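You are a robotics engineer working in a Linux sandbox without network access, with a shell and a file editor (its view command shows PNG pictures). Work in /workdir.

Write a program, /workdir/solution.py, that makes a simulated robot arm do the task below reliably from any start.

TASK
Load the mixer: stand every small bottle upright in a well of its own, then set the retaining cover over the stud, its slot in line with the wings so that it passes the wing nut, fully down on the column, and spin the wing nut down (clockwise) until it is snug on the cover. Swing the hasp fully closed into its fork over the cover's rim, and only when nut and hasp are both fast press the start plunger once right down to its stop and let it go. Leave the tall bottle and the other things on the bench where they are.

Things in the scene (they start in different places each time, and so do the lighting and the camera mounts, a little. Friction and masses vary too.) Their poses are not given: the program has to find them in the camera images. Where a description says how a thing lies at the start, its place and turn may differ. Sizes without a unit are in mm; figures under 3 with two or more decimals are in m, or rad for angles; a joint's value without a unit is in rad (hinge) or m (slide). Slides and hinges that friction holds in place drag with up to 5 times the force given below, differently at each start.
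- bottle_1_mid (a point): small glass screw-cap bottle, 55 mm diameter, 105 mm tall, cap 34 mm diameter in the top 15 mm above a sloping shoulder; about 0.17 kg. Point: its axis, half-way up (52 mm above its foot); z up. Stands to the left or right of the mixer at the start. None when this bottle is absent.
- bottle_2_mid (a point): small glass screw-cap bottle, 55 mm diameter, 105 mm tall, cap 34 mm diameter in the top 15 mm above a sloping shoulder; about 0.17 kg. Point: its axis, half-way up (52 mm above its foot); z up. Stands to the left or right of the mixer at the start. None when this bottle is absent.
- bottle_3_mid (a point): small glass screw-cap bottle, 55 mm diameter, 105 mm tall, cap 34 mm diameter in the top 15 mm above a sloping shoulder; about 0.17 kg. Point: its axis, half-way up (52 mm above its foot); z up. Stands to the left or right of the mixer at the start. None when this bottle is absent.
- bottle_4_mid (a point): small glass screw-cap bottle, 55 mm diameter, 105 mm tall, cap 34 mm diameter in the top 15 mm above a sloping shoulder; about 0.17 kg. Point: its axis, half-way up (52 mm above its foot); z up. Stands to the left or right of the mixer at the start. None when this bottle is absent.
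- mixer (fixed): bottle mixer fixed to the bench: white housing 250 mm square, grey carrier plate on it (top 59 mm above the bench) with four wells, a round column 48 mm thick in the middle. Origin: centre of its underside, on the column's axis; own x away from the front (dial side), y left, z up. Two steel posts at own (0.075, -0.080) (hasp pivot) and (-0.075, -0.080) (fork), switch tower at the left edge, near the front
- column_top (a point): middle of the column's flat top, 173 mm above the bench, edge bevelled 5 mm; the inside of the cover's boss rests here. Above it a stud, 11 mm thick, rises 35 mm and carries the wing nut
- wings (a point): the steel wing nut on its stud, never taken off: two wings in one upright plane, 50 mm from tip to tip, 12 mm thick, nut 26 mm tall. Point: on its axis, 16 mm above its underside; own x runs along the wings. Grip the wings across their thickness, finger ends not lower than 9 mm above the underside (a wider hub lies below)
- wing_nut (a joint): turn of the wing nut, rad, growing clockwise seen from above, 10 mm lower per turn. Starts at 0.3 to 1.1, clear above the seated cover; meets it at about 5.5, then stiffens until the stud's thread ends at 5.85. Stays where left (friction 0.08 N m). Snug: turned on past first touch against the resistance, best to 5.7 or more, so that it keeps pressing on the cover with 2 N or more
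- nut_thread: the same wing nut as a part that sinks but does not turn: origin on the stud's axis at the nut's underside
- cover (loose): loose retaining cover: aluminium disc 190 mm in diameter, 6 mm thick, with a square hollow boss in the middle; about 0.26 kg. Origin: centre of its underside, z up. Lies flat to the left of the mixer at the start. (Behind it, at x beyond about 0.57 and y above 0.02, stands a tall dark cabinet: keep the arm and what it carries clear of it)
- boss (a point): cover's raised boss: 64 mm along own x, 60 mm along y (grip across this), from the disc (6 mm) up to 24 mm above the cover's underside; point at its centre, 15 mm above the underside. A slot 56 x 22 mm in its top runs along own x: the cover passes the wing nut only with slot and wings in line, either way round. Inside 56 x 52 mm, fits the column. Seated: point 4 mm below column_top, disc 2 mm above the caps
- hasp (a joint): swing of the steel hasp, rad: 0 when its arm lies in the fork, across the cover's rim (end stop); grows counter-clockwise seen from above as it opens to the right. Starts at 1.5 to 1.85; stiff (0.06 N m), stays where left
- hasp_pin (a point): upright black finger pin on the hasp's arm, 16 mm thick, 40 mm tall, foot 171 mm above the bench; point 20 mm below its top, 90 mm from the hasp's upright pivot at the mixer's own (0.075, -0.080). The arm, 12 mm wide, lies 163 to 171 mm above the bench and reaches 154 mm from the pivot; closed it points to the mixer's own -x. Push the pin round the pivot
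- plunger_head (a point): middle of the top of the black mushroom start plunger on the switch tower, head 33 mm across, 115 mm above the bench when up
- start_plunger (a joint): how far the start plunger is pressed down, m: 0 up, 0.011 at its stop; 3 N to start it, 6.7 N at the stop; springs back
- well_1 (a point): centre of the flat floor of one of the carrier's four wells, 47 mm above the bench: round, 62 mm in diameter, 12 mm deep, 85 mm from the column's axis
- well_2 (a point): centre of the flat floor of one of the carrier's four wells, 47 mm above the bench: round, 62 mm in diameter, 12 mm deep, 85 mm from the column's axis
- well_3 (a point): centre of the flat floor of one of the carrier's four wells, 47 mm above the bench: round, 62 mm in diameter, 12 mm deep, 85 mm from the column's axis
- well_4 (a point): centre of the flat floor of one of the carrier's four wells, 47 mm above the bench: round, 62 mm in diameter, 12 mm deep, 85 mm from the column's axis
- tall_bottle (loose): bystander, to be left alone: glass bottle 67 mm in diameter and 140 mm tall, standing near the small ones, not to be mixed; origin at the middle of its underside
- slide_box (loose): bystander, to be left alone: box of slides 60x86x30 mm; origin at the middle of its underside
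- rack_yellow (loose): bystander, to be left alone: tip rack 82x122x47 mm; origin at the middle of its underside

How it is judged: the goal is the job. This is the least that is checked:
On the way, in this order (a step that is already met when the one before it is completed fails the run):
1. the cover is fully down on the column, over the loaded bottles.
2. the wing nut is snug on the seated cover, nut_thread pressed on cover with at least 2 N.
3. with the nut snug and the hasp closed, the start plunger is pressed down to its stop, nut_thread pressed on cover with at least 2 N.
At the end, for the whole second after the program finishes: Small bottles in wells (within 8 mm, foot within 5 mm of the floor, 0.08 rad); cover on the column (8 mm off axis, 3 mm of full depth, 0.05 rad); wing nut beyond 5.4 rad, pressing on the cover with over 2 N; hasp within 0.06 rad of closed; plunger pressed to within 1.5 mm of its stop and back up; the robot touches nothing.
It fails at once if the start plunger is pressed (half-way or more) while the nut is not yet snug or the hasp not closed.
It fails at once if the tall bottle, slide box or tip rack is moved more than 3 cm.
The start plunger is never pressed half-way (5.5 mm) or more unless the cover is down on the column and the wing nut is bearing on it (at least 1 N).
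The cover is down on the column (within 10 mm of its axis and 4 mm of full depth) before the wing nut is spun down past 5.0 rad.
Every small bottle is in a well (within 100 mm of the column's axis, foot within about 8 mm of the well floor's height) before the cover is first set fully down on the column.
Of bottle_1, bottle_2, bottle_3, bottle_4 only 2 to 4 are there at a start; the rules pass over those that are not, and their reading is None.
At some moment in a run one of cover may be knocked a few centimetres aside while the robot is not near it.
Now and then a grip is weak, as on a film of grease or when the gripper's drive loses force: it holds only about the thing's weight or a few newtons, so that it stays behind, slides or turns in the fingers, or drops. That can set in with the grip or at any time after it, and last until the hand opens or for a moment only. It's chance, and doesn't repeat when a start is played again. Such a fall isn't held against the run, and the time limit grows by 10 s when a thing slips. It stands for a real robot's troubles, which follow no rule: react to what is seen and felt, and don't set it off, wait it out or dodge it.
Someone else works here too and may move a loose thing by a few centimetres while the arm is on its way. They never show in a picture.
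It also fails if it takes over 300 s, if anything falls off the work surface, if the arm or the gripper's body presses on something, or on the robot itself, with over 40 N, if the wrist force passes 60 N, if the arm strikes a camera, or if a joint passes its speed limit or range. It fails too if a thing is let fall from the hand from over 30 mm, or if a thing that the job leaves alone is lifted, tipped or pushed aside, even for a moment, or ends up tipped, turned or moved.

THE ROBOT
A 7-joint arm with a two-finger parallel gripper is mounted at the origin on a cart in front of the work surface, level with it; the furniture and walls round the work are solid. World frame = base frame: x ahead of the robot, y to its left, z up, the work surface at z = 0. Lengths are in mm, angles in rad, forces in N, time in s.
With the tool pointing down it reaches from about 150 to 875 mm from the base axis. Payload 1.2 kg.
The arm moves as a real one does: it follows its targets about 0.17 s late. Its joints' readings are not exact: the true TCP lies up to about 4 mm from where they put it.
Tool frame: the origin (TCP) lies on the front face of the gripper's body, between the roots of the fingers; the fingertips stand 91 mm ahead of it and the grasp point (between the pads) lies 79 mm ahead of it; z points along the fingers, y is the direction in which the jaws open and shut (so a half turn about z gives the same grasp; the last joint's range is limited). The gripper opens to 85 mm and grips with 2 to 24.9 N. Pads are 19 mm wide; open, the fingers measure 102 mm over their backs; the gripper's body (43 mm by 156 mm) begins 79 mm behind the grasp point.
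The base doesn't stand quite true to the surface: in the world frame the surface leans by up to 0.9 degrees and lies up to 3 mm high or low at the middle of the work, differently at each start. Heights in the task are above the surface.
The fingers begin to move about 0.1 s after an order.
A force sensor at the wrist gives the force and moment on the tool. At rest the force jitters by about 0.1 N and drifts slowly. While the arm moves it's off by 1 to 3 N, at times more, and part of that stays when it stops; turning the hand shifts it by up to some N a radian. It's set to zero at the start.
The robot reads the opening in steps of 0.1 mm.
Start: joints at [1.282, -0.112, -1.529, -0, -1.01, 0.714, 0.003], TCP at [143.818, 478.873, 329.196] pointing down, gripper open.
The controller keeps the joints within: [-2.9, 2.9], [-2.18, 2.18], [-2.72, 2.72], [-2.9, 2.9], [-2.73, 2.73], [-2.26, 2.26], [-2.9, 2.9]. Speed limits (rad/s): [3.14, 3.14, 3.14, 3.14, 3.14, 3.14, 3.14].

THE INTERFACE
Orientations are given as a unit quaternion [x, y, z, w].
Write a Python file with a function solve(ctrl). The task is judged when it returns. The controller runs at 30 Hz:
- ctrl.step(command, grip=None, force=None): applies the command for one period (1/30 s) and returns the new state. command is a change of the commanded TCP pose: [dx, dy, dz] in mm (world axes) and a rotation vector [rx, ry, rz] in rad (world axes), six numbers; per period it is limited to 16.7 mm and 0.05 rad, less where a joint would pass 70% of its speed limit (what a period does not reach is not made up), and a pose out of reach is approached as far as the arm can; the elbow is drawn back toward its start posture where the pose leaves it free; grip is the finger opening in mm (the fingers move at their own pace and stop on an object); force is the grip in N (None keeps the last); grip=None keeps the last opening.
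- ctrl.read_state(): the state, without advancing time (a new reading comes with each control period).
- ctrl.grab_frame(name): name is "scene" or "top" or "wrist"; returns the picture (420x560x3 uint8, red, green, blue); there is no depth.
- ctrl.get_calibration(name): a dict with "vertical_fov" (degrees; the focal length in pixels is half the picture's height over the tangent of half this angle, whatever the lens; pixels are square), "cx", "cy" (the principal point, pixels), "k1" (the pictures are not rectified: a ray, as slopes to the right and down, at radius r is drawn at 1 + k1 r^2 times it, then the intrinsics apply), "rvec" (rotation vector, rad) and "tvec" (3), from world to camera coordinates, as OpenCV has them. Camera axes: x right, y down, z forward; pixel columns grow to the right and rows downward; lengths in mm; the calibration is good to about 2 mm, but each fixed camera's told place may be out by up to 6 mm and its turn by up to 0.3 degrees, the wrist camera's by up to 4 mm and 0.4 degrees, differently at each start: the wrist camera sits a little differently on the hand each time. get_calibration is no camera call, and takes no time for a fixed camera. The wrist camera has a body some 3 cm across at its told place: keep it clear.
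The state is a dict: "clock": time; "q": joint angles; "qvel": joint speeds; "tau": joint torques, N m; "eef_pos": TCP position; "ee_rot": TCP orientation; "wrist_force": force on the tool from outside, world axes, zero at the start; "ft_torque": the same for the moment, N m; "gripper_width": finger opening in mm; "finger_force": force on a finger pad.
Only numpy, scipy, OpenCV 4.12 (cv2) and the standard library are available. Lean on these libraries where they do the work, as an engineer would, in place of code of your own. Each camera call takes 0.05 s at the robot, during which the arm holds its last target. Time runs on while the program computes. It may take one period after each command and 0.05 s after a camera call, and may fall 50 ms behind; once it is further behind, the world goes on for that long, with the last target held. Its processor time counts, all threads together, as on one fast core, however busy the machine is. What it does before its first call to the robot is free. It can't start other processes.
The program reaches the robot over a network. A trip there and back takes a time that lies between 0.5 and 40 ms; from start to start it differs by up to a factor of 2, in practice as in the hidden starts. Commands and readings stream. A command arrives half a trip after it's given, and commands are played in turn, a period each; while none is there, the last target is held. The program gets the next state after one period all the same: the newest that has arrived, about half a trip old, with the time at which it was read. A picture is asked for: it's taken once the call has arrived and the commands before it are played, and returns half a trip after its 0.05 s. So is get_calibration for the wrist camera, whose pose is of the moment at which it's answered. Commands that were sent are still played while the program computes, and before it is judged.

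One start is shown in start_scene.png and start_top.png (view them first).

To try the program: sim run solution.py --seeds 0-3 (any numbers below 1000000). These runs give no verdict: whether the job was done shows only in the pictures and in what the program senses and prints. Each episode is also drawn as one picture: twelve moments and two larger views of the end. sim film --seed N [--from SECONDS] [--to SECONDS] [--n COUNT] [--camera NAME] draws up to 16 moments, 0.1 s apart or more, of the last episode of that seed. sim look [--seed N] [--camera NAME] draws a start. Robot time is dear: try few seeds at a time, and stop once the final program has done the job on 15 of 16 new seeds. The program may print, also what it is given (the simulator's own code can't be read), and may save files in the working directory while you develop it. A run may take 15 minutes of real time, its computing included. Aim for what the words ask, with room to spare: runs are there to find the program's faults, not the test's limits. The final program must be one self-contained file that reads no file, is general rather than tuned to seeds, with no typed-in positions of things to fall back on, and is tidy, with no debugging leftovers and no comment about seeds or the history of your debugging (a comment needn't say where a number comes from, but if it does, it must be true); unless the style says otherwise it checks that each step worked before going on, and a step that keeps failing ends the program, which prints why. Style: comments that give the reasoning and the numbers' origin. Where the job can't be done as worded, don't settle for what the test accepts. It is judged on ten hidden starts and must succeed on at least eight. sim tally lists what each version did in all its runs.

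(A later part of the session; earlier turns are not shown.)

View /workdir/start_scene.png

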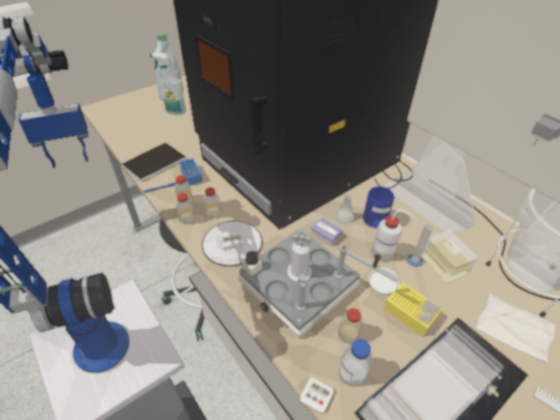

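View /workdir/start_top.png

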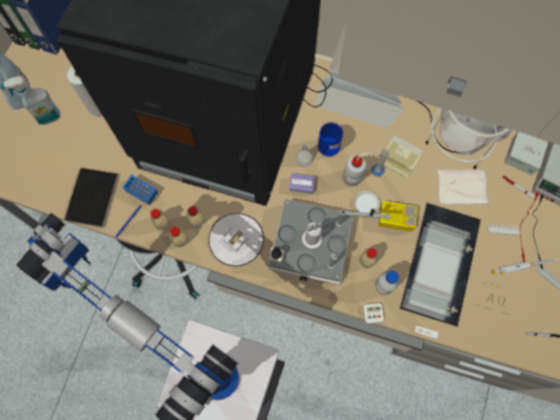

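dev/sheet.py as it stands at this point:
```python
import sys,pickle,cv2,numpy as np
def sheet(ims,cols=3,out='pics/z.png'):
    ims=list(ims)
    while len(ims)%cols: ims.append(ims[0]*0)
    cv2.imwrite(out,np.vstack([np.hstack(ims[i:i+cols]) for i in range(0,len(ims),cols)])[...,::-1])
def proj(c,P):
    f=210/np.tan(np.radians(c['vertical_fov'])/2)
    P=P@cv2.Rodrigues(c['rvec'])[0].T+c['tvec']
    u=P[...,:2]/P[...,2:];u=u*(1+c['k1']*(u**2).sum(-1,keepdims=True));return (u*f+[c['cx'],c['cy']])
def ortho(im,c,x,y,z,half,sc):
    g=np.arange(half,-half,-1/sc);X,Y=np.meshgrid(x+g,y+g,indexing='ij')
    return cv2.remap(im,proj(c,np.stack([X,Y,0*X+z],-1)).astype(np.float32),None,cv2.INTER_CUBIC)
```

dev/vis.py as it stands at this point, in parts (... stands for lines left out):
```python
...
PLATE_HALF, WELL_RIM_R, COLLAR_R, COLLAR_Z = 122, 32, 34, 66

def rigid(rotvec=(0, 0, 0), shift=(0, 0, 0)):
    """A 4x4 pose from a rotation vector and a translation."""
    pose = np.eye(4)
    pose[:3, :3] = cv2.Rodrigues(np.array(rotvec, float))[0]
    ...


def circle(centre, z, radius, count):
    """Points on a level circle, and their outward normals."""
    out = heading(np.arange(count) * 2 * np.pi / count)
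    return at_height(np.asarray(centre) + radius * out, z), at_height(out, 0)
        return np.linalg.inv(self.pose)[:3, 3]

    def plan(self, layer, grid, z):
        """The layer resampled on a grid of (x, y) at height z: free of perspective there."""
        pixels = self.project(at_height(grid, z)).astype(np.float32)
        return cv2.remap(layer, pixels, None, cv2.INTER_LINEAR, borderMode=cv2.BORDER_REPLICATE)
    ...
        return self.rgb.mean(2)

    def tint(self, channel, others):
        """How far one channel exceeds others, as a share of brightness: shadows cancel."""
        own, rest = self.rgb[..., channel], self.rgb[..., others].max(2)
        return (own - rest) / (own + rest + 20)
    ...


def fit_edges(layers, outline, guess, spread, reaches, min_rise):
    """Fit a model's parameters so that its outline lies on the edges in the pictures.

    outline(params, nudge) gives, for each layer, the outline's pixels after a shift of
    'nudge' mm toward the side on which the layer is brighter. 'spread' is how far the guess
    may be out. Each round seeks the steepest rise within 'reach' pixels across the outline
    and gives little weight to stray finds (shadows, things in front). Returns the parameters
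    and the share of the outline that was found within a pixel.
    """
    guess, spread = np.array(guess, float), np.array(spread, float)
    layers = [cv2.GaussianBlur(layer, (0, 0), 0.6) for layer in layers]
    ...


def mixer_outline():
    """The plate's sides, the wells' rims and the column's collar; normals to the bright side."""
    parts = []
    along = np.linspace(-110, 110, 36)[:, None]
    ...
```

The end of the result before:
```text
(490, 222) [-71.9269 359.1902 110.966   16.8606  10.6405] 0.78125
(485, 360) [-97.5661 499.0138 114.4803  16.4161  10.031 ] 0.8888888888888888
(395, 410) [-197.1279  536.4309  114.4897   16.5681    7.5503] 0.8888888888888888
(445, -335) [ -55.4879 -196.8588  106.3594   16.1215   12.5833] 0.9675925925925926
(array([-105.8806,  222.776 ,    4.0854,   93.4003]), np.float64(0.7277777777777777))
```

```bash
cd /workdir; cat > solution.py <<'E'
"""Load the bottle mixer, fasten its cover and start it.

The fixed cameras only say roughly where things are. The wrist camera, calibrated on the mixer
at the start, measures each thing just before it is gripped, and every contact is felt for with
the force sensor. All work is done in the mixer's own frame. A hand pose is (x, y, z, heading):
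the place midway between the fingertips, tool pointing down, and the direction in which the
wrist camera sticks out; the jaws open across that direction. Units: mm, rad, N, s.
"""
import cv2
import numpy as np
from scipy.ndimage import map_coordinates
from scipy.optimize import least_squares
from scipy.spatial.transform import Rotation

# ---- Sizes given in the task's description ----
PLATE_Z, WELL_FLOOR_Z, COLUMN_TOP_Z = 59, 47, 173
WELLS = 85.0 * np.array([[1, 0], [0, 1], [-1, 0], [0, -1]])
BOTTLE_R, BOTTLE_H, CAP_R, CAP_H = 27.5, 105, 17, 15
TALL_R, TALL_H = 33.5, 140
COVER_R, DISC_H, BOSS_H, BOSS_WIDTH = 95, 6, 24, 60
COVER_SEAT_Z = COLUMN_TOP_Z - 4 - 15        # the underside of the seated cover
NUT_TOUCH, NUT_SNUG, NUT_END, NUT_LEAD = 5.5, 5.7, 5.85, 10 / (2 * np.pi)
NUT_H, WING_WIDTH = 26, 12
PIVOT, FORK = np.array([75.0, -80.0]), np.array([-75.0, -80.0])
PIN_ORBIT, PIN_R, PIN_TOP_Z, HASP_LENGTH, HASP_TOP_Z = 90, 8, 211, 154, 171
PLUNGER_Z, PLUNGER_TRAVEL = 115, 11
CABINET_CORNER = np.array([570.0, 20.0])    # world frame: keep out of x and y beyond this
FINGER_LENGTH, PAD_WIDTH, FULL_GRIP, RATE = 91, 19, 24.9, 30

# ---- Sizes of visible outlines, measured in wrist pictures ----
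PLATE_HALF, WELL_RIM_R, COLLAR_R, COLLAR_Z = 122, 32, 34, 66
RIM_INNER_R = 93.4                          # inner edge of the black band round the cover
CAP_SEEN_R, CAP_SEEN_H = 16.5, 11           # the red part of a cap
CAMERA_REACH = 76                           # from the tool's axis, as the calibration tells

NUT_TOP_Z = 213                             # the highest thing on the mixer, at the start
CRUISE_Z = NUT_TOP_Z + 20
LAST_JOINT_RANGE = 2.7                      # the joint's limit is 2.9
STILL = 6                                   # periods by which the arm follows its targets
TRIES = 4


class Failed(Exception):
    """The job can't be carried on."""


class Retry(Exception):
    """This try at a step went wrong, and another is worth making."""


# ---------------------------------------------------------------- geometry

def rigid(rotvec=(0, 0, 0), shift=(0, 0, 0)):
    """A 4x4 pose from a rotation vector and a translation."""
    pose = np.eye(4)
    pose[:3, :3] = cv2.Rodrigues(np.array(rotvec, float))[0]
    pose[:3, 3] = shift
    return pose


def moved(pose, points):
    return np.asarray(points, float) @ pose[:3, :3].T + pose[:3, 3]


def direction(angle):
    return np.stack([np.cos(angle), np.sin(angle)], -1)


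def bearing(xy):
    return np.arctan2(xy[..., 1], xy[..., 0])


def distance(a, b=0):
    return np.linalg.norm(np.asarray(a, float) - b, axis=-1)


def at_height(xy, z):
    xy = np.asarray(xy, float)
    return np.concatenate([xy, np.broadcast_to(z, xy.shape[:-1])[..., None]], -1)


def circle(centre, z, radius, count):
    """Points on a level circle, and their outward normals."""
    out = direction(np.arange(count) * 2 * np.pi / count)
    return at_height(np.asarray(centre) + radius * out, z), at_height(out, 0)


def make_grid(centre, half, pitch):
    axes = [c + pitch * np.arange(-int(h / pitch), int(h / pitch) + 1)
            for c, h in zip(centre, np.broadcast_to(half, 2))]
    return np.stack(np.meshgrid(*axes, indexing="ij"), -1)


def leaning(lean, tcp):
    """The turn about the TCP that takes the tool as read to the tool as it really stands.

    It comes from offsets in the joints' readings, so it swings round with the arm: 'lean' is
    a roll and a pitch about the arm's own direction.
    """
    turn = rigid(moved(rigid((0, 0, bearing(tcp))), (*lean, 0)))
    turn[:3, 3] = tcp - moved(turn, tcp)
    return turn


def on_hasp(angle, radius):
    """The point of the hasp's arm at this radius from the pivot."""
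    return PIVOT - np.asarray(radius, float)[..., None] * direction(angle)


def nut_underside(turn):
    return COVER_SEAT_Z + BOSS_H + (NUT_TOUCH - turn) * NUT_LEAD


# ---------------------------------------------------------------- vision

class Picture:
    """An image with its lens; 'pose' maps points of the scene to the camera's axes."""

    def __init__(self, image, calibration):
        self.rgb = image.astype(np.float32)
        self.focal = image.shape[0] / 2 / np.tan(np.radians(calibration["vertical_fov"]) / 2)
        self.centre = np.array([calibration["cx"], calibration["cy"]])
        self.k1 = calibration["k1"]
        self.told = self.pose = rigid(calibration["rvec"], calibration["tvec"])
        self.tcp = None

    def wrist_pose(self, frame, mount, lean):
        return mount @ self.told @ np.linalg.inv(leaning(lean, self.tcp)) @ frame

    def eye(self):
        return np.linalg.inv(self.pose)[:3, 3]

    def project(self, points, pose=None):
        p = moved(self.pose if pose is None else pose, points)
        slope = p[..., :2] / np.maximum(p[..., 2:], 1)
        # Clamped so that the distortion can't fold far-off points back into view.
        r2 = np.minimum((slope ** 2).sum(-1, keepdims=True), 1.5)
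        return slope * (1 + self.k1 * r2) * self.focal + self.centre

    def cast(self, pixel, z):
        """Where the ray through a pixel is at height z (one height or several)."""
        slope = cv2.undistortPoints(((pixel - self.centre) / self.focal).reshape(1, 1, 2),
                                    np.eye(3), np.array([self.k1, 0, 0, 0])).ravel()
        ray, eye = np.r_[slope, 1] @ self.pose[:3, :3], self.eye()
        return eye + np.multiply.outer((z - eye[2]) / ray[2], ray)

    def sample(self, layer, points):
        return read_pixels(layer, self.project(points))

    def plan(self, layer, grid, z):
        """The layer resampled on a grid of (x, y) at height z: free of perspective there."""
        pixels = self.project(at_height(grid, z)).astype(np.float32)
        return cv2.remap(layer, pixels, None, cv2.INTER_LINEAR, borderMode=cv2.BORDER_REPLICATE)

    def grey(self):
        return self.rgb.mean(2)

    def tint(self, channel, others):
        """How far one channel exceeds others, as a share of brightness: shadows cancel."""
        own, rest = self.rgb[..., channel], self.rgb[..., others].max(2)
        return (own - rest) / (own + rest + 20)

    def red(self):
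        return self.tint(0, [1, 2])

    def blue(self):
        return self.tint(2, [0, 1])

    def tan(self):
        return self.tint(0, [2])

    def brightest(self):
        return self.rgb.max(2)


def read_pixels(layer, pixels):
    return map_coordinates(layer, [pixels[..., 1], pixels[..., 0]], order=1, cval=np.nan)


def disc_mean(plan, radius, pitch):
    size = 2 * int(radius / pitch) + 1
    disc = cv2.getStructuringElement(cv2.MORPH_ELLIPSE, (size, size)).astype(np.float32)
    return cv2.filter2D(plan.astype(np.float32), -1, disc / disc.sum())


def peak(plan):
    return np.unravel_index(plan.argmax(), plan.shape)


def fit_edges(layers, outline, guess, spread, reaches, min_rise):
    """Fit a model's parameters so that its outline lies on the edges in the pictures.

    outline(params, nudge) gives, for each layer, the outline's pixels after a shift of
    'nudge' mm toward the side on which the layer is brighter. 'spread' is how far the guess
    may be out. Each round seeks the steepest rise within 'reach' pixels across the outline
    and gives little weight to stray finds (shadows, things in front). Returns the parameters
    and the share of the outline that was found within a pixel.
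    """
    guess, spread = np.array(guess, float), np.array(spread, float)
    layers = [cv2.GaussianBlur(layer, (0, 0), 0.6) for layer in layers]
    params = guess
    for reach in reaches:
        offsets = np.arange(-reach - 0.5, reach + 0.6, 0.25)
        pixels = outline(params, 0)
        across = [q - p for p, q in zip(pixels, outline(params, 0.5))]
        across = [a / distance(a)[:, None] for a in across]
        profiles = np.vstack([read_pixels(layer, p[:, None] + offsets[:, None] * a[:, None])
                              for layer, p, a in zip(layers, pixels, across)])
        pixels, across = np.vstack(pixels), np.vstack(across)
        rise = np.nan_to_num(profiles[:, 4:] - profiles[:, :-4])    # over one pixel
        best = rise.argmax(1)
        seen = (rise.max(1) > min_rise) & (best > 0) & (best < rise.shape[1] - 1)
        edges = pixels + offsets[2:-2][best, None] * across

        def misses(p):
            return ((np.vstack(outline(p, 0)) - edges) * across).sum(1)

        for _ in range(2):
            weight = 2 * seen / np.sqrt(1 + (misses(params) / max(reach / 3, 0.6)) ** 2)
            params = least_squares(lambda p: np.r_[weight * misses(p), (p - guess) / spread],
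                                   params, x_scale=spread, max_nfev=4).x
    return params, np.mean(seen & (np.abs(misses(params)) < 1))


def match_outline(picture, grid, z, outline, turns=(0,)):
    """Slide and turn a level outline over the grid; returns the best (place, turn, score).

    Edges count by their direction alone, whatever their strength or sign, so that dim and
    bright scenes score alike: a gradient is coded by twice its angle. A perfect fit scores 1.
    """
    points, normals = outline
    pitch = grid[1, 0, 0] - grid[0, 0, 0]
    level = np.log(picture.plan(picture.grey(), grid, z) + 10)
    slope = cv2.Sobel(level, -1, 0, 1) + 1j * cv2.Sobel(level, -1, 1, 0)
    field = slope ** 2 / (np.abs(slope) ** 2 + 0.2 ** 2)    # 0.2 is above the image's noise
    field = np.dstack([field.real, field.imag]).astype(np.float32)
    half = int(distance(points[:, :2]).max() / pitch) + 2
    found = []
    for turn in turns:
        spin = rigid((0, 0, turn))
        cells = np.round(moved(spin, points)[:, :2] / pitch).astype(int) + half
        template = np.zeros((2 * half + 1, 2 * half + 1, 2), np.float32)
        np.add.at(template, tuple(cells.T), direction(2 * bearing(moved(spin, normals))))
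        score = cv2.matchTemplate(field, template, cv2.TM_CCORR) / len(points)
        found.append((grid[half:, half:][peak(score)], turn, score.max()))
    return max(found, key=lambda match: match[2])


def mixer_outline():
    """The plate's sides, the wells' rims and the column's collar; normals to the bright side."""
    parts = []
    along = np.linspace(-110, 110, 36)[:, None]
    for well in WELLS:
        out = well / distance(well)
        side = PLATE_HALF * out + along * [-out[1], out[0]]
        parts.append((at_height(side, PLATE_Z), at_height(np.tile(out, (len(side), 1)), 0)))
        parts.append(circle(well, PLATE_Z, WELL_RIM_R, 36))
    points, normals = circle((0, 0), COLLAR_Z, COLLAR_R, 36)
    parts.append((points, -normals))
    return [np.vstack(column) for column in zip(*parts)]


def spot_mixer(picture):
    """The mixer's rough pose, searched for over the bench within reach, front to the robot."""
    place, turn, score = match_outline(picture, make_grid((550, 0), (380, 600), 3), PLATE_Z,
                                       mixer_outline(), np.arange(-0.6, 0.61, 0.03))
    if score < 0.25:
        raise Failed("the mixer is not to be seen")
    return rigid((0, 0, turn), at_height(place, 0))


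def survey_mixer(pictures, frame):
    """The mixer's pose, the wrist camera's mounting error and the tool's lean, fitted together.

    The mounting error turns with the hand and the mixer doesn't, so views at several headings
    tell those apart. The lean shows as a sideways drift between high and low views.
    """
    points, normals = mixer_outline()

    def unpack(p):
        return frame @ rigid(p[:3], p[3:6]), rigid(p[6:9], p[9:12]), p[12:]

    def outline(p, nudge):
        return [pic.project(points + nudge * normals, pic.wrist_pose(*unpack(p)))
                for pic in pictures]

    spread = [0.01, 0.01, 0.1, 20, 20, 5] + [0.005] * 3 + [2.5] * 3 + [0.01] * 2
    params, share = fit_edges([pic.rgb[..., 0] for pic in pictures], outline, np.zeros(14),
                              spread, (12, 8, 5, 3, 2, 2), 2.5)
    if share < 0.35:
        raise Failed("the mixer's outline does not fit the wrist pictures")
    return *unpack(params), share


def find_plunger(pictures):
    """The black head, where it is dark in every view, in the plate's front left quarter."""
    grid = make_grid((-85, 95), 50, 1)
    seen = np.array([pic.sample(pic.brightest(), at_height(grid, PLUNGER_Z - 5))
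                     for pic in pictures])
    darkness = disc_mean(-np.log(np.fmax.reduce(seen, initial=1) + 10), 17, 1)
    return grid[peak(darkness)]


def find_hasp(pictures):
    """The hasp's angle: the one at which its pin is black in all the pictures."""
    angles = np.arange(-0.1, 2.3, 0.005)
    body = np.vstack([circle((0, 0), z, PIN_R - 1, 12)[0] for z in (185, 195, 205)])
    points = at_height(on_hasp(angles, PIN_ORBIT), 0)[:, None] + body
    seen = np.array([pic.sample(pic.brightest(), points) for pic in pictures])
    level = np.nan_to_num(np.fmax.reduce(seen), nan=255).mean(1)
    if level.min() > 70:
        raise Retry("the hasp's pin is not to be seen")
    return angles[level < level.min() + 2].mean()


def find_nut(picture, low, high):
    """The nut's turn, between low and high (under half a turn apart), seen from straight above.

    The wings lie along the mixer's x at no turn.
    """
    along = np.r_[-23:-10, 11:24]
    sides = np.array([[a, side * WING_WIDTH / 2, 0] for a in along for side in (-1, 1)])
    normals = np.tile([0.0, 1, 0], (len(sides), 1))
    z = nut_underside((low + high) / 2) + 16
    _, turn, score = match_outline(picture, make_grid((0, 0), 26.5, 0.5), z, (sides, normals),
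                                   -np.arange(low, high, 0.015))
    return -turn, score


def red_spots(picture):
    """Pixel centres of the red patches that are big enough to be part of a cap."""
    _, _, stats, centres = cv2.connectedComponentsWithStats((picture.red() > 0.2).astype(np.uint8))
    return [c for c, area in zip(centres[1:], stats[1:, cv2.CC_STAT_AREA]) if 20 <= area <= 400]


def spot_caps(top, scene):
    """Rough tops of the red caps: by stereo, or as if on the bench where one camera can't see."""
    heights = np.arange(10.0, 230, 2)
    others, caps, paired = red_spots(scene), [], set()
    for pixel in red_spots(top):
        ray = top.cast(pixel, heights)
        cap = top.cast(pixel, BOTTLE_H - 5)
        if others:
            miss = distance(scene.project(ray)[:, None], np.array(others))
            step, other = peak(-miss)
            if miss[step, other] < 5:
                cap = ray[step]
                paired.add(other)
        caps.append(cap)
    caps += [scene.cast(pixel, BOTTLE_H - 5) for k, pixel in enumerate(others) if k not in paired]
    return [cap + (0, 0, 5) for cap in caps]


def spot_tall_bottle(top, scene, grid):
    """The place on the grid where both cameras see a blue cap at the tall bottle's height."""
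    blue = [pic.plan(pic.blue(), grid, TALL_H - 7) > 0.12 for pic in (top, scene)]
    ringed = [2 * disc_mean(b, 20, 3) - disc_mean(b, 34, 3) for b in blue]
    score = np.minimum(*ringed)
    return grid[peak(score)], score.max()


def fit_cap(picture, guess, search):
    """The middle of the top of the upright red cap nearest the guess (x, y, z), or None."""
    red = picture.red()
    grid = make_grid(guess[:2], search + CAP_R, 1.5)
    filled = disc_mean(picture.plan(red, grid, guess[2] - 5) > 0.35, CAP_R + 3, 1.5)
    peaks = (filled > 0.3) & (filled == cv2.dilate(filled, np.ones((21, 21))))
    if not peaks.any():
        return None
    start = min(grid[peaks], key=lambda xy: distance(xy, guess[:2]))
    rim, out = circle((0, 0), 0, CAP_SEEN_R, 72)
    # The outline is the top edge on the far side and the lower edge on the near side.
    rim[out[:, :2] @ (picture.eye()[:2] - start) > 0, 2] = -CAP_SEEN_H

    def outline(p, nudge):
        return [picture.project(p + rim - nudge * out)]

    top, _ = fit_edges([red], outline, np.r_[start, guess[2]], (20, 20, 20), (12, 7, 3), 0.06)
    # A plain difference of channels puts a blurred edge where it is; the tint shifts it.
    redder = picture.rgb[..., 0] - picture.rgb[..., 1]
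    top, share = fit_edges([redder], outline, top, (20, 20, 20), (2, 2), 4)
    return top if share > 0.5 else None


def fit_cover(picture, guess, reaches=(14, 8, 4, 2)):
    """The middle of the cover's underside from its black rim, and the share of rim found."""
    rim, out = circle((0, 0), DISC_H, RIM_INNER_R, 180)
    return fit_edges([np.sqrt(picture.grey())],
                     lambda p, nudge: [picture.project(p + rim - nudge * out)],
                     guess, (15, 15, 15), reaches, 0.6)


def find_slot(picture, cover):
    """The direction of the cover's slot: the bench's tan shows through it."""
    grid = make_grid(cover[:2], 32, 0.5)
    tan = picture.plan(picture.tan(), grid, cover[2] + BOSS_H - 3)
    boss = distance(grid, cover[:2]) < 32
    low, high = np.percentile(tan[boss], (30, 92))
    mask = cv2.morphologyEx(((tan > (low + high) / 2) & boss).astype(np.uint8), cv2.MORPH_OPEN,
                            np.ones((5, 5)))
    contours, _ = cv2.findContours(mask, cv2.RETR_EXTERNAL, cv2.CHAIN_APPROX_NONE)
    if not contours:
        raise Retry("the cover's slot is not to be seen")
    corners = cv2.boxPoints(cv2.minAreaRect(max(contours, key=cv2.contourArea)))[:, ::-1]
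    side = max(np.diff(corners[:3], axis=0), key=distance)
    if distance(side) * 0.5 < 40:
        raise Retry("the cover's slot is not to be seen whole")
    return bearing(side)


# ---------------------------------------------------------------- arm

class Arm:
    """Moves the hand in the mixer's frame, and takes pictures in that frame."""

    def __init__(self, ctrl):
        self.ctrl = ctrl
        self.state = ctrl.read_state()
        self.frame, self.mount, self.lean = np.eye(4), np.eye(4), np.zeros(2)
        self.finger = FINGER_LENGTH     # corrected by touch for the camera's error in height
        self.fixed_shift = np.eye(4)    # the overhead camera's error, as seen at the mixer
        self.holding = None             # the width of the thing carried
        self.forces = [np.array(self.state["wrist_force"])]
        self.adopt_reading()
        self.pose = np.zeros(4)
        self.pose = self.actual()

    def adopt_reading(self):
        """Commands are changes of a target that can't be read: at rest the arm is on it."""
        self.sent = (np.array(self.state["eef_pos"]), Rotation.from_quat(self.state["ee_rot"]))

    def set_frame(self, frame, mount=np.eye(4), lean=(0, 0)):
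        self.frame, self.mount, self.lean = frame, mount, lean
        self.pose = self.actual()

    def actual(self):
        """The hand's pose by the joints' readings."""
        tcp = np.array(self.state["eef_pos"])
        tool = rigid(Rotation.from_quat(self.state["ee_rot"]).as_rotvec(), tcp)
        tool = np.linalg.inv(self.frame) @ leaning(self.lean, tcp) @ tool
        turn = (bearing(-tool[:2, 0]) - self.pose[3] + np.pi) % (2 * np.pi) - np.pi
        return np.r_[tool[:3, 3] - (0, 0, self.finger), self.pose[3] + turn]

    def last_joint(self, poses):
        """With the tool down, the last joint makes up the arm's bearing less the heading."""
        return (bearing(moved(self.frame, poses[..., :3])) - poses[..., 3]
                - bearing(self.frame[:2, 0]))

    @property
    def width(self):
        return self.state["gripper_width"]

    def force(self, periods=2):
        return np.mean(self.forces[-periods:], axis=0) @ self.frame[:3, :3]

    def step(self, pose=None, **grip):
        if pose is not None:
            self.pose = np.array(pose, float)
        tcp = moved(self.frame, self.pose[:3] + (0, 0, self.finger))
        c, s = direction(self.pose[3])
        down = np.array([[-c, -s, 0], [-s, c, 0], [0, 0, -1]])
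        turn = Rotation.from_matrix(leaning(self.lean, tcp)[:3, :3].T @ self.frame[:3, :3] @ down)
        command = np.r_[tcp - self.sent[0], (turn * self.sent[1].inv()).as_rotvec()]
        self.sent = (tcp, turn)
        self.state = self.ctrl.step(command, **grip)
        self.forces = self.forces[-9:] + [np.array(self.state["wrist_force"])]
        if self.holding and self.width < self.holding - 8:
            self.holding = None
            raise Retry("it slipped out of the fingers")

    def wait(self, periods):
        for _ in range(periods):
            self.step()

    def settle(self, within=0.6):
        """Wait until the arm has crept on to its target, which takes up to about a second."""
        calm = 0
        for _ in range(45):
            before = self.state["eef_pos"]
            self.step()
            near = distance(self.state["eef_pos"], self.sent[0]) < within
            calm = calm + 1 if near and distance(self.state["eef_pos"], before) < 0.1 else 0
            if calm >= 4:
                break

    def glide(self, speed, length):
        """Shares of a move's length, period by period: even speed between soft ramps."""
        pace = np.convolve(np.ones(int(length / speed * RATE) + 1), np.hanning(16)[1:-1])
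        return np.cumsum(pace) / pace.sum()

    def move(self, target, speed=320, limit=25):
        """Go in a straight line; back off if the hand meets more than 'limit'."""
        start, target, rest = self.pose, np.array(target, float), self.force(5)
        # 1.3 rad/s keeps the turn inside the controller's 0.05 rad a period.
        length = max(distance(target[:3], start[:3]), abs(target[3] - start[3]) / 1.3 * speed)
        for share in self.glide(speed, length) if length > 0.05 else ():
            self.step(start + share * (target - start))
            if distance(self.force(), rest) > limit:
                self.yield_to_contact()
                raise Retry("the hand met something on its way")

    def yield_to_contact(self):
        """Take back the part of the command that the arm has not carried out."""
        start, end = self.pose, self.actual()
        for share in np.linspace(0.2, 1, 5):
            self.step(start + share * (end - start))
        self.wait(STILL)

    def rise(self, z, speed=320):
        self.move([*self.pose[:2], z, self.pose[3]], speed, limit=40)

    def feel(self, way, length, speed, limit, give=0.0):
        """Creep along a direction until resisted by 'limit'; returns the pose there, or None.

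        The arm is about 3 N/mm stiff and follows 0.2 s late, so each 10 mm/s adds some 6 N
        after the stop. With 'give' (mm per period and N) the hand yields to sideways forces.
        """
        way, rest, pace = np.array(way, float), self.force(5), speed / RATE
        for k in range(int(length / pace) + STILL):
            push = self.force() - rest
            if -push @ way > limit:
                return self.actual()
            side = push - way * (push @ way)
            drift = give * side * max(0, 1 - 1.5 / (distance(side) + 1e-6))    # 1.5 N is noise
            self.step(self.pose + np.r_[way * pace * (k < length / pace) + drift, 0])
        return None

    def jaws(self, opening, force=FULL_GRIP, wait=True):
        """Open or shut the fingers; waits for them to stop."""
        self.step(grip=opening, force=force)
        widths = []
        while wait and len(widths) < 60 and (len(widths) < 9 or np.ptp(widths[-4:]) > 0.2):
            self.step()
            widths.append(self.width)

    def look(self):
        self.settle(within=2)
        picture = Picture(self.ctrl.grab_frame("wrist"), self.ctrl.get_calibration("wrist"))
        picture.tcp = np.array(self.state["eef_pos"])
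        picture.pose = picture.wrist_pose(self.frame, self.mount, self.lean)
        return picture

    def overview(self, name):
        picture = Picture(self.ctrl.grab_frame(name), self.ctrl.get_calibration(name))
        picture.pose = picture.told @ (self.fixed_shift if name == "top" else np.eye(4)) @ self.frame
        return picture


def hand_shape(opening, load=None):
    """The hand as upright cylinders: (toward the camera, along the jaws, radius, lowest z)."""
    rows = [(CAMERA_REACH, 0, 25, 128)]
    rows += [(0, along, 29, FINGER_LENGTH - 4) for along in (-57, -28, 0, 28, 57)]
    for side in (-1, 1):        # the fingers widen toward their roots
        rows += [(0, side * (opening / 2 + 4), 11, 0), (0, side * (opening / 2 + 4), 19, 40)]
    if load:
        rows.append((0, 0, load[0], -load[1]))
    return np.array(rows, float)


# ---------------------------------------------------------------- the job

class Job:
    def __init__(self, ctrl):
        self.arm = Arm(ctrl)
        self.waiting = []       # tops of the caps of the bottles still to be loaded
        self.loaded = []        # numbers of the wells that hold a bottle
        self.tall = self.hasp = self.plunger = self.nut = None
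        self.height_known = False

    def say(self, text):
        print(f"{self.arm.state['clock']:6.1f} s  {text}")

    def run(self):
        self.survey()
        self.load_bottles()
        self.attempt("the cover", self.fit_cover_on)
        self.attempt("the wing nut", self.tighten_nut)
        self.attempt("the hasp", self.close_hasp)
        self.press_plunger()

    def attempt(self, what, step, tries=TRIES):
        for _ in range(tries):
            try:
                return step()
            except Retry as trouble:
                reason = trouble
                self.say(f"{what}: {reason}")
                self.withdraw()
        raise Failed(f"{what} failed {tries} times; last: {reason}")

    def withdraw(self):
        """Get the hand empty and clear. A thing still held is first set down, not dropped."""
        arm = self.arm
        if arm.holding:
            arm.holding = None
            arm.settle(within=2)
            if arm.feel((0, 0, -1), arm.pose[2], 25, 4) is not None:
                arm.yield_to_contact()
        arm.jaws(min(arm.width + 20, 85))
        arm.rise(max(CRUISE_Z, arm.pose[2]))

    # ---- keeping clear

    def obstacles(self, berth=0):
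        """Upright cylinders (x, y, radius, top). Loose things get a berth: they may be moved."""
        rows = [(0, 0, 27, NUT_TOP_Z), (*PIVOT, 14, 182), (*FORK, 18, 185),
                (*self.plunger, 34, PLUNGER_Z), (*on_hasp(self.hasp, PIN_ORBIT), PIN_R, PIN_TOP_Z)]
        rows += [(*xy, 8, HASP_TOP_Z) for xy in on_hasp(self.hasp, np.linspace(0, HASP_LENGTH, 16))]
        rows += [(*WELLS[k], BOTTLE_R, WELL_FLOOR_Z + BOTTLE_H) for k in self.loaded]
        rows += [(*cap[:2], BOTTLE_R + berth, cap[2]) for cap in self.waiting]
        if self.tall is not None:
            rows.append((*self.tall, TALL_R + berth, TALL_H))
        return np.array(rows, float)

    def room(self, poses, shape, obstacles=None):
        """The least gap, at each pose, to the cabinet and to obstacles that the hand is beside."""
        poses = np.asarray(poses, float)
        turn = poses[..., None, 3]
        parts = (poses[..., None, :2] + shape[:, :1] * direction(turn)
                 + shape[:, 1:2] * direction(turn + np.pi / 2))
        short = CABINET_CORNER - moved(self.arm.frame, at_height(parts, 0))[..., :2]
        gaps = distance(np.maximum(short, 0)) + np.minimum(short.max(-1), 0) - shape[:, 2]
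        gaps += 10      # the keep-out corner has a margin of its own
        if obstacles is not None:
            apart = distance(parts[..., None, :], obstacles[:, :2]) - obstacles[:, 2]
            beside = (poses[..., None, 2] + shape[:, 3])[..., None] < obstacles[:, 3] + 10
            gaps = np.minimum(gaps, np.where(beside, apart, np.inf).min(-1) - shape[:, 2])
        return np.where(np.abs(self.arm.last_joint(poses)) < LAST_JOINT_RANGE,
                        gaps.min(-1), -np.inf)

    def best_pose(self, point, shape, headings=None, near=None):
        """The pose at a point with ample room and little turning; returns it and its room."""
        headings = np.arange(-3.6, 3.7, 0.1) if headings is None else np.array(headings)
        poses = at_height(np.tile(point, (len(headings), 1)), headings)
        room = self.room(poses, shape, self.obstacles())
        near = self.arm.pose[3] if near is None else near
        best = np.argmax(np.minimum(room, 25) - 3 * np.abs(headings - near))
        return poses[best], room[best]

    def route(self, target, shape, heights, obstacles=None):
        """Waypoints to above the target, at the lowest of the heights that has a clear way.

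        A way has at most one corner, over the bench between the robot and the mixer's back.
        """
        start = self.arm.pose
        corners = make_grid((-40, 0), (120, 240), 40).reshape(-1, 2)
        corners = np.vstack([(start[:2] + target[:2]) / 2, corners])
        first, second = distance(corners, start[:2]), distance(corners, target[:2])
        turned = start[3] + (target[3] - start[3]) * first / (first + second + 1e-6)
        order = np.argsort(first + second + 40 * (np.arange(len(corners)) > 0))
        shares = np.linspace(0, 1, 20)[:, None]
        best = (-np.inf, None)
        for z in heights:
            a, c = np.r_[start[:2], z, start[3]], np.r_[target[:2], z, target[3]]
            needed = min(12, self.room([a, c], shape).min())
            for k in order:
                b = np.r_[corners[k], z, turned[k]]
                room = self.room(np.vstack([a + shares * (b - a), b + shares * (c - b)]),
                                 shape, obstacles).min()
                way = [a, b, c] if k else [a, c]
                if room >= needed - 0.5:
                    return way
                best = max(best, (room, way), key=lambda option: option[0])
        if best[0] < 0:
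            raise Retry("there is no clear way")
        return best[1]

    def travel(self, target):
        """Take the empty hand to the target, over everything on the bench."""
        arm, target = self.arm, np.array(target, float)
        way = self.route(target, hand_shape(85), [max(CRUISE_Z, target[2])])
        if arm.pose[2] < CRUISE_Z - 1:
            arm.move(way[0], limit=40)
        for pose in way[1:] + [target]:
            arm.move(pose)

    def look_down_on(self, xy, z, heading=0.0):
        """A picture with the camera, rather than the fingers, straight above a place."""
        self.travel([*(xy - CAMERA_REACH * direction(heading)), z, heading])
        return self.arm.look()

    # ---- finding things

    def survey(self):
        """Find the mixer and its parts, and calibrate the wrist camera on it."""
        arm = self.arm
        rough = spot_mixer(arm.overview("top"))
        arm.set_frame(rough)
        top, scene = arm.overview("top"), arm.overview("scene")
        self.tall, score = spot_tall_bottle(top, scene, make_grid((0, 0), (220, 750), 3))
        self.say(f"tall {self.tall} {score:.2f}")
        if score < 0.4:
            raise Failed("the tall bottle is not to be seen")
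        pictures = []
        # Headings all round, at heights 110 mm apart; the last view is from over the nut.
        for pose in ((-20, -20, 340, 1.9), (0, -20, CRUISE_Z, 1.2), (10, -30, 340, -0.4),
                     (0, -10, CRUISE_Z, -1.9), (-CAMERA_REACH, 0, CRUISE_Z, 0)):
            self.travel(pose)
            if not pictures:
                arm.wait(36)
                arm.adopt_reading()
            pictures.append(arm.look())
        frame, mount, lean, share = survey_mixer(pictures, rough)
        arm.set_frame(frame, mount, lean)
        arm.fixed_shift = rigid(shift=np.r_[rough[:2, 3] - frame[:2, 3], 0])
        for picture in pictures:
            picture.pose = picture.wrist_pose(frame, mount, lean)
        self.plunger = find_plunger(pictures)
        self.hasp = find_hasp(pictures)
        self.nut, score = find_nut(pictures[-1], 0.1, 1.3)
        self.say(f"mixer at {frame[:3, 3].round(1)}, hasp at {self.hasp:.2f}, "
                 f"nut at {self.nut:.2f}")
        self.say(f"DBG share {share:.2f} rough {rough[:2,3]} rot {cv2.Rodrigues(frame[:3,:3])[0].ravel().round(4)} lean {lean.round(4)} mount {mount[:3,3].round(1)} plunger {self.plunger} nutscore {score:.2f}")

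    def take_stock(self):
        """List the bottles still outside the wells, and see whether the tall one was moved."""
        top, scene = self.arm.overview("top"), self.arm.overview("scene")
        tall, score = spot_tall_bottle(top, scene, make_grid(self.tall, 75, 3))
        if score > 0.6:
            self.tall = tall
        self.waiting = []
        for cap in spot_caps(top, scene):
            # The wash bottle at the back has a red cap too; the small ones stand at the sides.
            beside = abs(cap[0]) < 190 and 150 < abs(cap[1]) < 700 and cap[2] < 140
            if beside and all(distance(cap[:2], other[:2]) > 45 for other in self.waiting):
                self.waiting.append(cap)
        self.waiting.sort(key=lambda cap: abs(cap[1]))
        self.say(f"DBG stock {np.round(self.waiting).tolist()} tall {self.tall.round()} {score:.2f}")

    # ---- bottles

    def load_bottles(self):
        while len(self.loaded) < len(WELLS) and self.attempt("a bottle", self.load_next_bottle):
            pass
        if len(self.loaded) < 2:
            raise Failed("fewer than two small bottles were found")

    def load_next_bottle(self):
        """Move one bottle to a well; False if none is left."""
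        self.take_stock()
        if not self.waiting:
            return False
        cap = self.waiting.pop(0)
        # Fill the far wells first, so that later bottles needn't be carried over earlier ones.
        free = sorted(set(range(len(WELLS))) - set(self.loaded),
                      key=lambda k: distance(WELLS[k], cap[:2]))
        to_follow = sum(other[1] * cap[1] > 0 for other in self.waiting)
        well = free[min(to_follow, len(free) - 1)]
        hang = self.pick_bottle(cap)
        self.place_bottle(well, hang)
        self.loaded.append(well)
        self.say(f"bottle {len(self.loaded)} stands in its well")
        return True

    def pick_bottle(self, cap):
        """Grip a bottle by its cap; returns its foot's place relative to the hand."""
        arm, opening, depth, hover = self.arm, 56, CAP_H - 3, 25
        shape = hand_shape(opening)
        pose, room = self.best_pose(cap - (0, 0, depth), shape)
        if room < 6 and self.swing_hasp_aside(cap):
            pose, room = self.best_pose(cap - (0, 0, depth), shape)
        arm.jaws(opening + 20, wait=False)
        self.travel([*pose[:2], CRUISE_Z, pose[3]])
        for _ in range(TRIES):
            cap = fit_cap(arm.look(), cap, 60)
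            if cap is None:
                raise Retry("no upright bottle stands there")
            self.say(f"DBG cap {cap.round(1)} hand {arm.pose.round(1)}")
            if distance(arm.pose[:3], cap + (0, 0, hover)) < 8:
                break
            pose, room = self.best_pose(cap - (0, 0, depth), shape)
            if room < 0:
                raise Retry("there is no room for the hand at the bottle")
            if distance(arm.pose[:2], pose[:2]) > 10 or abs(arm.pose[3] - pose[3]) > 0.3:
                arm.move([*pose[:2], arm.pose[2], pose[3]])
            arm.move([*pose[:2], cap[2] + hover, pose[3]], 200, limit=12)
        else:
            raise Retry("the bottle does not stay in one place")
        if True:
            cap[2] = self.touch_cap(cap)
        arm.jaws(opening, wait=False)
        arm.move([*cap[:2], arm.pose[2], pose[3]])
        arm.move([*cap[:2], cap[2] - depth, pose[3]], 50, limit=8)
        arm.settle()
        self.say(f"DBG before grip {self.cap_in_hand(depth)}")
        arm.jaws(0)
        if abs(arm.width - 2 * CAP_R) > 3:
            raise Retry(f"the fingers closed to {arm.width:.0f} mm, not on the cap")
        arm.holding = arm.width
        arm.rise(arm.pose[2] + 15, 100)
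        return self.cap_in_hand(depth) - (0, 0, BOTTLE_H)

    def touch_cap(self, cap):
        """Feel the height of a cap: the survey can't tell how high the camera sits on the hand."""
        arm = self.arm
        arm.jaws(0, wait=False)
        arm.move([*cap[:2], cap[2] + 9, arm.pose[3]], 100)
        arm.jaws(0)
        touch = arm.feel((0, 0, -1), 18, 10, 2)
        arm.rise(cap[2] + 10)
        if touch is None:
            raise Retry("the cap is not where it was seen")
        self.say(f"DBG touch - seen {touch[2] - cap[2]:.1f}")
        if not self.height_known:
            arm.finger += touch[2] - cap[2]
            arm.pose = arm.pose - (0, 0, touch[2] - cap[2], 0)
            self.height_known = True
            touch[2] = cap[2]
        arm.jaws(56)
        return touch[2]

    def cap_in_hand(self, depth):
        """The cap's top relative to the fingertips: toward the camera, along the jaws, up."""
        picture, hand = self.arm.look(), self.arm.actual()
        cap = fit_cap(picture, hand[:3] + (0, 0, depth), 15)
        if cap is None:
            raise Retry("the cap is not between the fingers")
        offset = moved(rigid((0, 0, -hand[3])), cap - hand[:3])
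        self.say(f"DBG in hand {offset.round(1)} w {self.arm.width:.1f}")
        return offset

    def place_bottle(self, well, foot):
        arm = self.arm
        shape = hand_shape(2 * CAP_R, (BOTTLE_R, -foot[2]))
        pose, _ = self.best_pose(np.r_[WELLS[well], WELL_FLOOR_Z - foot[2]], hand_shape(56))
        # The lower the bottle travels, the better it lands should it slip.
        heights = np.array([PLATE_Z, PLUNGER_Z, WELL_FLOOR_Z + BOTTLE_H, 185, NUT_TOP_Z]) + 14
        way = self.route(pose, shape, heights - foot[2], self.obstacles(berth=25))
        self.say(f"DBG way {np.round(way,1).tolist()}")
        for point in way:
            arm.move(point, 220, limit=15)
        arm.rise(PLATE_Z + 16 - foot[2], 150)
        offset = self.cap_in_hand(foot[2] + BOTTLE_H)
        foot = offset - (0, 0, BOTTLE_H)
        # The jaws centre the cap between them; it can only be off toward the camera.
        aim = WELLS[well] - foot[0] * direction(pose[3])
        # The well leaves 3.5 mm all round: should the foot land on the rim, try around it.
        for shift in [(0, 0), *(4.5 * direction(np.arange(6) * np.pi / 3))]:
            arm.move([*(aim + shift), PLATE_Z + 6 - foot[2], pose[3]], 100, limit=10)
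            arm.settle()
            touch = arm.feel((0, 0, -1), 26, 14, 3, give=0.05)
            self.say(f"DBG set down {touch} {foot}")
            if touch is None:
                raise Retry("the bottle met no floor")
            if touch[2] + foot[2] < (PLATE_Z + WELL_FLOOR_Z) / 2:
                break
            arm.rise(PLATE_Z + 6 - foot[2])
        else:
            raise Retry("the bottle does not go into the well")
        arm.yield_to_contact()
        arm.holding = None
        arm.jaws(60)
        arm.rise(WELL_FLOOR_Z + BOTTLE_H + 25)
        seat = np.r_[WELLS[well], WELL_FLOOR_Z + BOTTLE_H]
        cap = fit_cap(arm.look(), seat, 20)
        self.say(f"DBG seated {None if cap is None else (cap - seat).round(1)}")
        if cap is None or distance(cap[:2], seat[:2]) > 7 or abs(cap[2] - seat[2]) > 7:
            raise Retry("the bottle does not stand upright in its well")

    # ---- cover

    def locate_cover(self):
        """The middle of the cover's underside, roughly, by the overhead camera."""
        place, _, score = match_outline(self.arm.overview("top"), make_grid((-50, 250), 260, 3),
                                        DISC_H, circle((0, 0), 0, COVER_R, 120))
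        self.say(f"DBG cover rough {place} {score:.2f}")
        if score < 0.3:
            raise Retry("the cover is not to be seen")
        return at_height(place, 0)

    def measure_cover(self, picture, guess, search):
        place, _, _ = match_outline(picture, make_grid(guess[:2], COVER_R + search, 2),
                                    guess[2] + DISC_H, circle((0, 0), 0, COVER_R - 1, 120))
        cover, share = fit_cover(picture, at_height(place, guess[2]))
        self.say(f"DBG cover {cover.round(1)} {share:.2f}")
        if share < 0.3:
            raise Retry("the cover's rim is not to be seen")
        return cover

    def fit_cover_on(self):
        self.set_cover(self.pick_cover())
        self.say("the cover is down on the column")

    def pick_cover(self):
        """Grip the cover's boss; returns the underside's middle relative to the hand."""
        arm, opening = self.arm, 82
        arm.jaws(opening, wait=False)
        self.travel([0, -60, CRUISE_Z, 1.0])
        cover = self.locate_cover()
        pose, _ = self.best_pose(np.r_[cover[:2], CRUISE_Z], hand_shape(opening), near=1.0)
        self.travel(pose)
        for _ in range(TRIES):
            picture = arm.look()
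            cover = self.measure_cover(picture, cover, 70)
            slot = find_slot(picture, cover)
            pose, room = self.best_pose(cover + (0, 0, DISC_H), hand_shape(opening),
                                        slot + np.pi * np.arange(-2, 3), near=-self.nut)
            self.say(f"DBG slot {slot:.2f} pose {pose.round(2)} room {room:.0f}")
            if room < -15:
                raise Retry("there is no room for the hand at the cover")
            hover = pose + (0, 0, 65, 0)
            if distance(arm.pose[:3], hover[:3]) < 8 and abs(arm.pose[3] - pose[3]) < 0.1:
                break
            arm.move([*pose[:2], arm.pose[2], pose[3]])
            arm.move(hover, 200, limit=12)
        else:
            raise Retry("the cover does not stay in one place")
        arm.move(pose + (0, 0, 7, 0), 80, limit=8)
        arm.settle()
        touch = arm.feel((0, 0, -1), 15, 10, 2.5)
        if touch is None:
            raise Retry("the cover is not where it was seen")
        self.say(f"DBG touch - seen {touch[2] - pose[2]:.1f}")
        arm.rise(touch[2] + 1.5)
        arm.wait(STILL)
        arm.jaws(0)
        if abs(arm.width - BOSS_WIDTH) > 2:
            raise Retry(f"the fingers closed to {arm.width:.0f} mm, not across the boss")
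        arm.holding = arm.width
        self.say(f"DBG gripped {self.cover_in_hand()}")
        arm.rise(arm.pose[2] + 15, 100)
        return self.cover_in_hand()

    def cover_in_hand(self):
        picture, hand = self.arm.look(), self.arm.actual()
        cover, share = fit_cover(picture, hand[:3] - (0, 0, DISC_H + 1.5))
        offset = moved(rigid((0, 0, -hand[3])), cover - hand[:3])
        self.say(f"DBG cover in hand {offset.round(1)} {share:.2f} w {self.arm.width:.1f}")
        return offset

    def set_cover(self, offset):
        arm, hang = self.arm, DISC_H + 1.5
        shape = hand_shape(BOSS_WIDTH, (COVER_R, hang))
        z = NUT_TOP_Z + 12 + hang
        pose, _ = self.best_pose((0, 0, z), shape, -self.nut + np.pi * np.arange(-1, 2))
        for point in self.route(pose, shape, [z]):
            arm.move(point, 220, limit=15)
        offset = self.cover_in_hand()
        aim = -offset[0] * direction(pose[3])
        arm.move([*aim, z - 8, pose[3]], 100)
        # The slot passes the nut's hub by about a millimetre: if it catches, try around it.
        ring = direction(pose[3] + np.pi / 2 * np.array([1, 3, 0, 2]))
        for shift in [(0, 0), *(1.5 * ring), *(3 * ring)]:
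            arm.move([*(aim + shift), *arm.pose[2:]], 100)
            arm.settle()
            touch = arm.feel((0, 0, -1), arm.pose[2] - hang - COVER_SEAT_Z + 8, 16, 5, give=0.05)
            self.say(f"DBG cover down {touch} {arm.force()}")
            if touch is None:
                raise Retry("the cover met no seat")
            if touch[2] - hang < COVER_SEAT_Z + 3:
                break
            arm.rise(touch[2] + 3)
        else:
            raise Retry("the cover does not go down the column")
        arm.yield_to_contact()
        arm.holding = None
        arm.jaws(82)
        cover = self.measure_cover(self.look_down_on(np.zeros(2), CRUISE_Z + 30),
                                   np.array([0, 0, COVER_SEAT_Z]), 20)
        if distance(cover[:2]) > 6 or abs(cover[2] - COVER_SEAT_Z) > 3:
            raise Retry("the cover is not fully down")

    # ---- wing nut

    def tighten_nut(self):
        for _ in range(5):
            if self.turn_nut():
                break
        picture = self.look_down_on(np.zeros(2), CRUISE_Z)
        self.nut, score = find_nut(picture, self.nut - 1, self.nut + 0.6)
        self.say(f"the nut is at {self.nut:.2f} DBG {score:.2f}")
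        if self.nut < NUT_SNUG:
            raise Retry("the nut is not snug")

    def turn_nut(self):
        """One stroke of the wrist; True if it ended against the end of the thread."""
        arm, opening = self.arm, 64
        start = self.nut
        headings = -start + np.pi * np.arange(-1, 4)
        poses = at_height(np.tile((0, 0, nut_underside(start) + 13), (5, 1)), headings)
        pose = poses[np.abs(arm.last_joint(poses)) < LAST_JOINT_RANGE][-1]
        arm.jaws(opening, wait=False)
        if distance(arm.pose[:2]) > 5:
            self.travel([0, 0, CRUISE_Z, pose[3]])
        arm.move(pose, 100, limit=10)
        arm.settle()
        arm.jaws(0)
        if abs(arm.width - WING_WIDTH) > 4:
            raise Retry(f"the fingers closed to {arm.width:.0f} mm, not on the wings")
        free = LAST_JOINT_RANGE - arm.last_joint(pose)
        last = NUT_END + 0.35 - start <= min(free, 3.0)
        stroke = NUT_END + 0.35 - start if last else min(free, 4.6 - start)
        self.say(f"DBG stroke from {start:.2f} by {stroke:.2f} w {arm.width:.1f}")
        for share in self.glide(0.6 if last else 1.0, stroke):
            arm.step(pose - share * stroke * np.array([0, 0, NUT_LEAD, 1]))
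            if arm.width > WING_WIDTH + 6 or abs(arm.state["ft_torque"][2]) > 1.2:
                break
        arm.wait(STILL)
        self.nut = start + pose[3] - arm.actual()[3] - max(0, arm.width - WING_WIDTH) / PAD_WIDTH
        self.say(f"DBG stroke end {self.nut:.2f} w {arm.width:.1f} M {arm.state['ft_torque']}")
        arm.jaws(opening)
        return last

    # ---- hasp

    def swing_hasp(self, angle, opening=26):
        """Lead the pin round the pivot between half-open jaws, which leave it free to turn."""
        arm, z = self.arm, HASP_TOP_Z + 16
        arm.jaws(50, wait=False)
        self.travel([*on_hasp(self.hasp, PIN_ORBIT), CRUISE_Z, self.hasp])
        start = self.hasp = find_hasp([arm.look()])
        self.say(f"DBG hasp {start:.3f}")
        arm.move([*on_hasp(start, PIN_ORBIT), z, start], 80, limit=8)
        arm.jaws(opening)
        end = angle + np.sign(angle - start) * (opening / 2 - PIN_R) / PIN_ORBIT
        rest = arm.force(5)
        for share in arm.glide(0.7, abs(end - start)):
            self.hasp = start + share * (end - start)
            arm.step([*on_hasp(self.hasp, PIN_ORBIT), z, self.hasp])
            if distance(arm.force(), rest) > 22:
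                arm.yield_to_contact()
                raise Retry("the hasp is blocked")
        self.hasp = angle
        arm.settle(within=2)

    def swing_hasp_aside(self, cap):
        """If the open hasp overhangs a bottle, swing it to where it overhangs none."""
        angles = np.arange(0.9, 1.85, 0.05)     # under 0.9 it would be in the cover's way
        caps = np.array([cap, *self.waiting])[:, :2]
        arms = on_hasp(np.r_[angles, self.hasp][:, None], np.linspace(0, HASP_LENGTH, 16))
        gaps = distance(arms[:, :, None], caps).min(1)
        if gaps[-1, 0] > 70:
            return False
        self.swing_hasp(angles[np.argmax(np.minimum(gaps[:-1], 70).sum(1) + gaps[:-1, 0] / 4)])
        self.arm.jaws(50)
        self.say("the hasp is swung clear of a bottle")
        return True

    def close_hasp(self):
        arm = self.arm
        self.swing_hasp(0.1)
        stop = arm.feel((0, 1, 0), 22, 12, 8)
        self.say(f"DBG hasp stop {stop}")
        arm.yield_to_contact()
        arm.jaws(50)
        arm.rise(CRUISE_Z)
        self.hasp = find_hasp([arm.look()])
        self.say(f"the hasp is at {self.hasp:.3f}")
        if stop is None or abs(self.hasp) > 0.04:
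            raise Retry("the hasp is not closed")

    # ---- plunger

    def press_plunger(self):
        arm = self.arm
        pose, _ = self.best_pose(np.r_[self.plunger, PLUNGER_Z - PLUNGER_TRAVEL], hand_shape(0))
        self.say(f"DBG plunger pose {pose}")
        arm.jaws(0, wait=False)
        self.travel([*pose[:2], CRUISE_Z, pose[3]])
        arm.move([*pose[:2], PLUNGER_Z + 8, pose[3]], 120, limit=8)
        arm.settle()
        # The spring gives 6.7 N at the stop, so 11 N means that the stop bears the rest.
        stop = arm.feel((0, 0, -1), 8 + PLUNGER_TRAVEL + 10, 10, 11)
        arm.wait(STILL)
        self.say(f"DBG plunger {stop} {arm.actual()}")
        arm.rise(CRUISE_Z)
        arm.wait(STILL)
        if stop is None or stop[2] > PLUNGER_Z - PLUNGER_TRAVEL + 4:
            raise Failed("the plunger did not go down to its stop")
        self.say("the mixer is started")


def solve(ctrl):
    job = Job(ctrl)
    try:
        job.run()
    except (Failed, Retry) as reason:
        job.say(f"stopping: {reason}")
E
cat > dev/rec.py <<'E'
import pickle,time,traceback,numpy as np,sys
sys.path.insert(0,'/workdir')
import solution
class C:
    def __init__(s,c): s.c=c;s.log=[];s.shots=[];s.job=None
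    def step(s,cmd,**k):
        st=s.c.step(cmd,**k);s.log.append((s.job.arm.pose.copy(),k,st,s.job.arm.holding));return st
    def read_state(s): return s.c.read_state()
    def grab_frame(s,n): s.im=s.c.grab_frame(n);return s.im
    def get_calibration(s,n):
        c=s.c.get_calibration(n);a=s.job.arm
        s.shots.append(dict(n=n,im=s.im,c=c,st=a.state,frame=a.frame,mount=a.mount,lean=a.lean,finger=a.finger,pose=a.pose.copy(),shift=a.fixed_shift,fn=sys._getframe(2).f_code.co_name+'/'+sys._getframe(3).f_code.co_name));return c
def solve(ctrl):
    np.set_printoptions(precision=2,suppress=True,linewidth=160)
    c=C(ctrl);job=c.job=solution.Job(c)
    try: job.run()
    except (solution.Failed,solution.Retry) as e: job.say('stopping: %s'%e)
    except Exception: print(traceback.format_exc())
    finally:
        f='data/r_%d.pkl'%int(time.time());print(f);pickle.dump((c.shots,c.log),open(f,'wb'))
E
cat > dev/ld.py <<'E'
import sys;sys.path[:0]=['dev','.']
from sheet import *;import glob,time
from solution import *
np.set_printoptions(precision=3,suppress=True,linewidth=170)
def load(i=-1): return pickle.load(open(sorted(glob.glob('data/r_*'))[i] if isinstance(i,int) else i,'rb'))
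def pic(s,ref=None):
    r=ref or s;p=Picture(s['im'],s['c'])
    if s['n']=='wrist': p.tcp=s['st']['eef_pos'];p.pose=p.wrist_pose(r['frame'],r['mount'],r['lean'])
    else: p.pose=p.told@(r['shift'] if s['n']=='top' else np.eye(4))@r['frame']
    return p
def lab(s):
    im=s['im'].copy();cv2.putText(im,'%.1f %s'%(s['st']['clock'],s['fn']),(5,18),0,.55,(255,255,0),2);return im
E
cat > dev/t2.py <<'E'
from ld import *
sh,log=pickle.load(open(sorted(glob.glob('data/p1*'))[-1],'rb'))
def P(i):
    p=Picture(sh[i][2],sh[i][3]);p.tcp=sh[i][4]['eef_pos'];return p
M0=spot_mixer(P(0));ps=[P(i) for i in range(12,19)]
t=time.time();M,mount,lean,s=survey_mixer(ps,M0);print(M[:3,3],cv2.Rodrigues(M[:3,:3])[0].T,mount[:3,3],lean,s,time.time()-t)
for p in ps:p.pose=p.wrist_pose(M,mount,lean)
print(find_plunger(ps),find_hasp(ps),[find_nut(p,.1,1.3) for p in ps])
top,scene=P(0),P(1)
for p in (top,scene):p.pose=p.told@M
print(np.round(spot_caps(top,scene)),spot_tall_bottle(top,scene,make_grid((0,0),(220,750),3)))
for i in (10,11):
    p=P(i);p.pose=p.wrist_pose(M,mount,lean);c=fit_cover(p,(-106,223,0));print(c,find_slot(p,c[0]),fit_cap(p,np.array([-70,360,105]),30))
E
python3 dev/t2.py
```

```text
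[ 524.465 -148.563   -0.31 ] [[ 0.005  0.001 -0.119]] [2.746 2.002 0.528] [0.006 0.005] 0.644620811287478 0.8010478019714355
Traceback (most recent call last):
  File "/workdir/dev/t2.py", line 8, in <module>
    print(find_plunger(ps),find_hasp(ps),[find_nut(p,.1,1.3) for p in ps])
                           ~~~~~~~~~^^^^
  File "/workdir/solution.py", line 312, in find_hasp
    raise Retry("the hasp's pin is not to be seen")
solution.Retry: the hasp's pin is not to be seen
```

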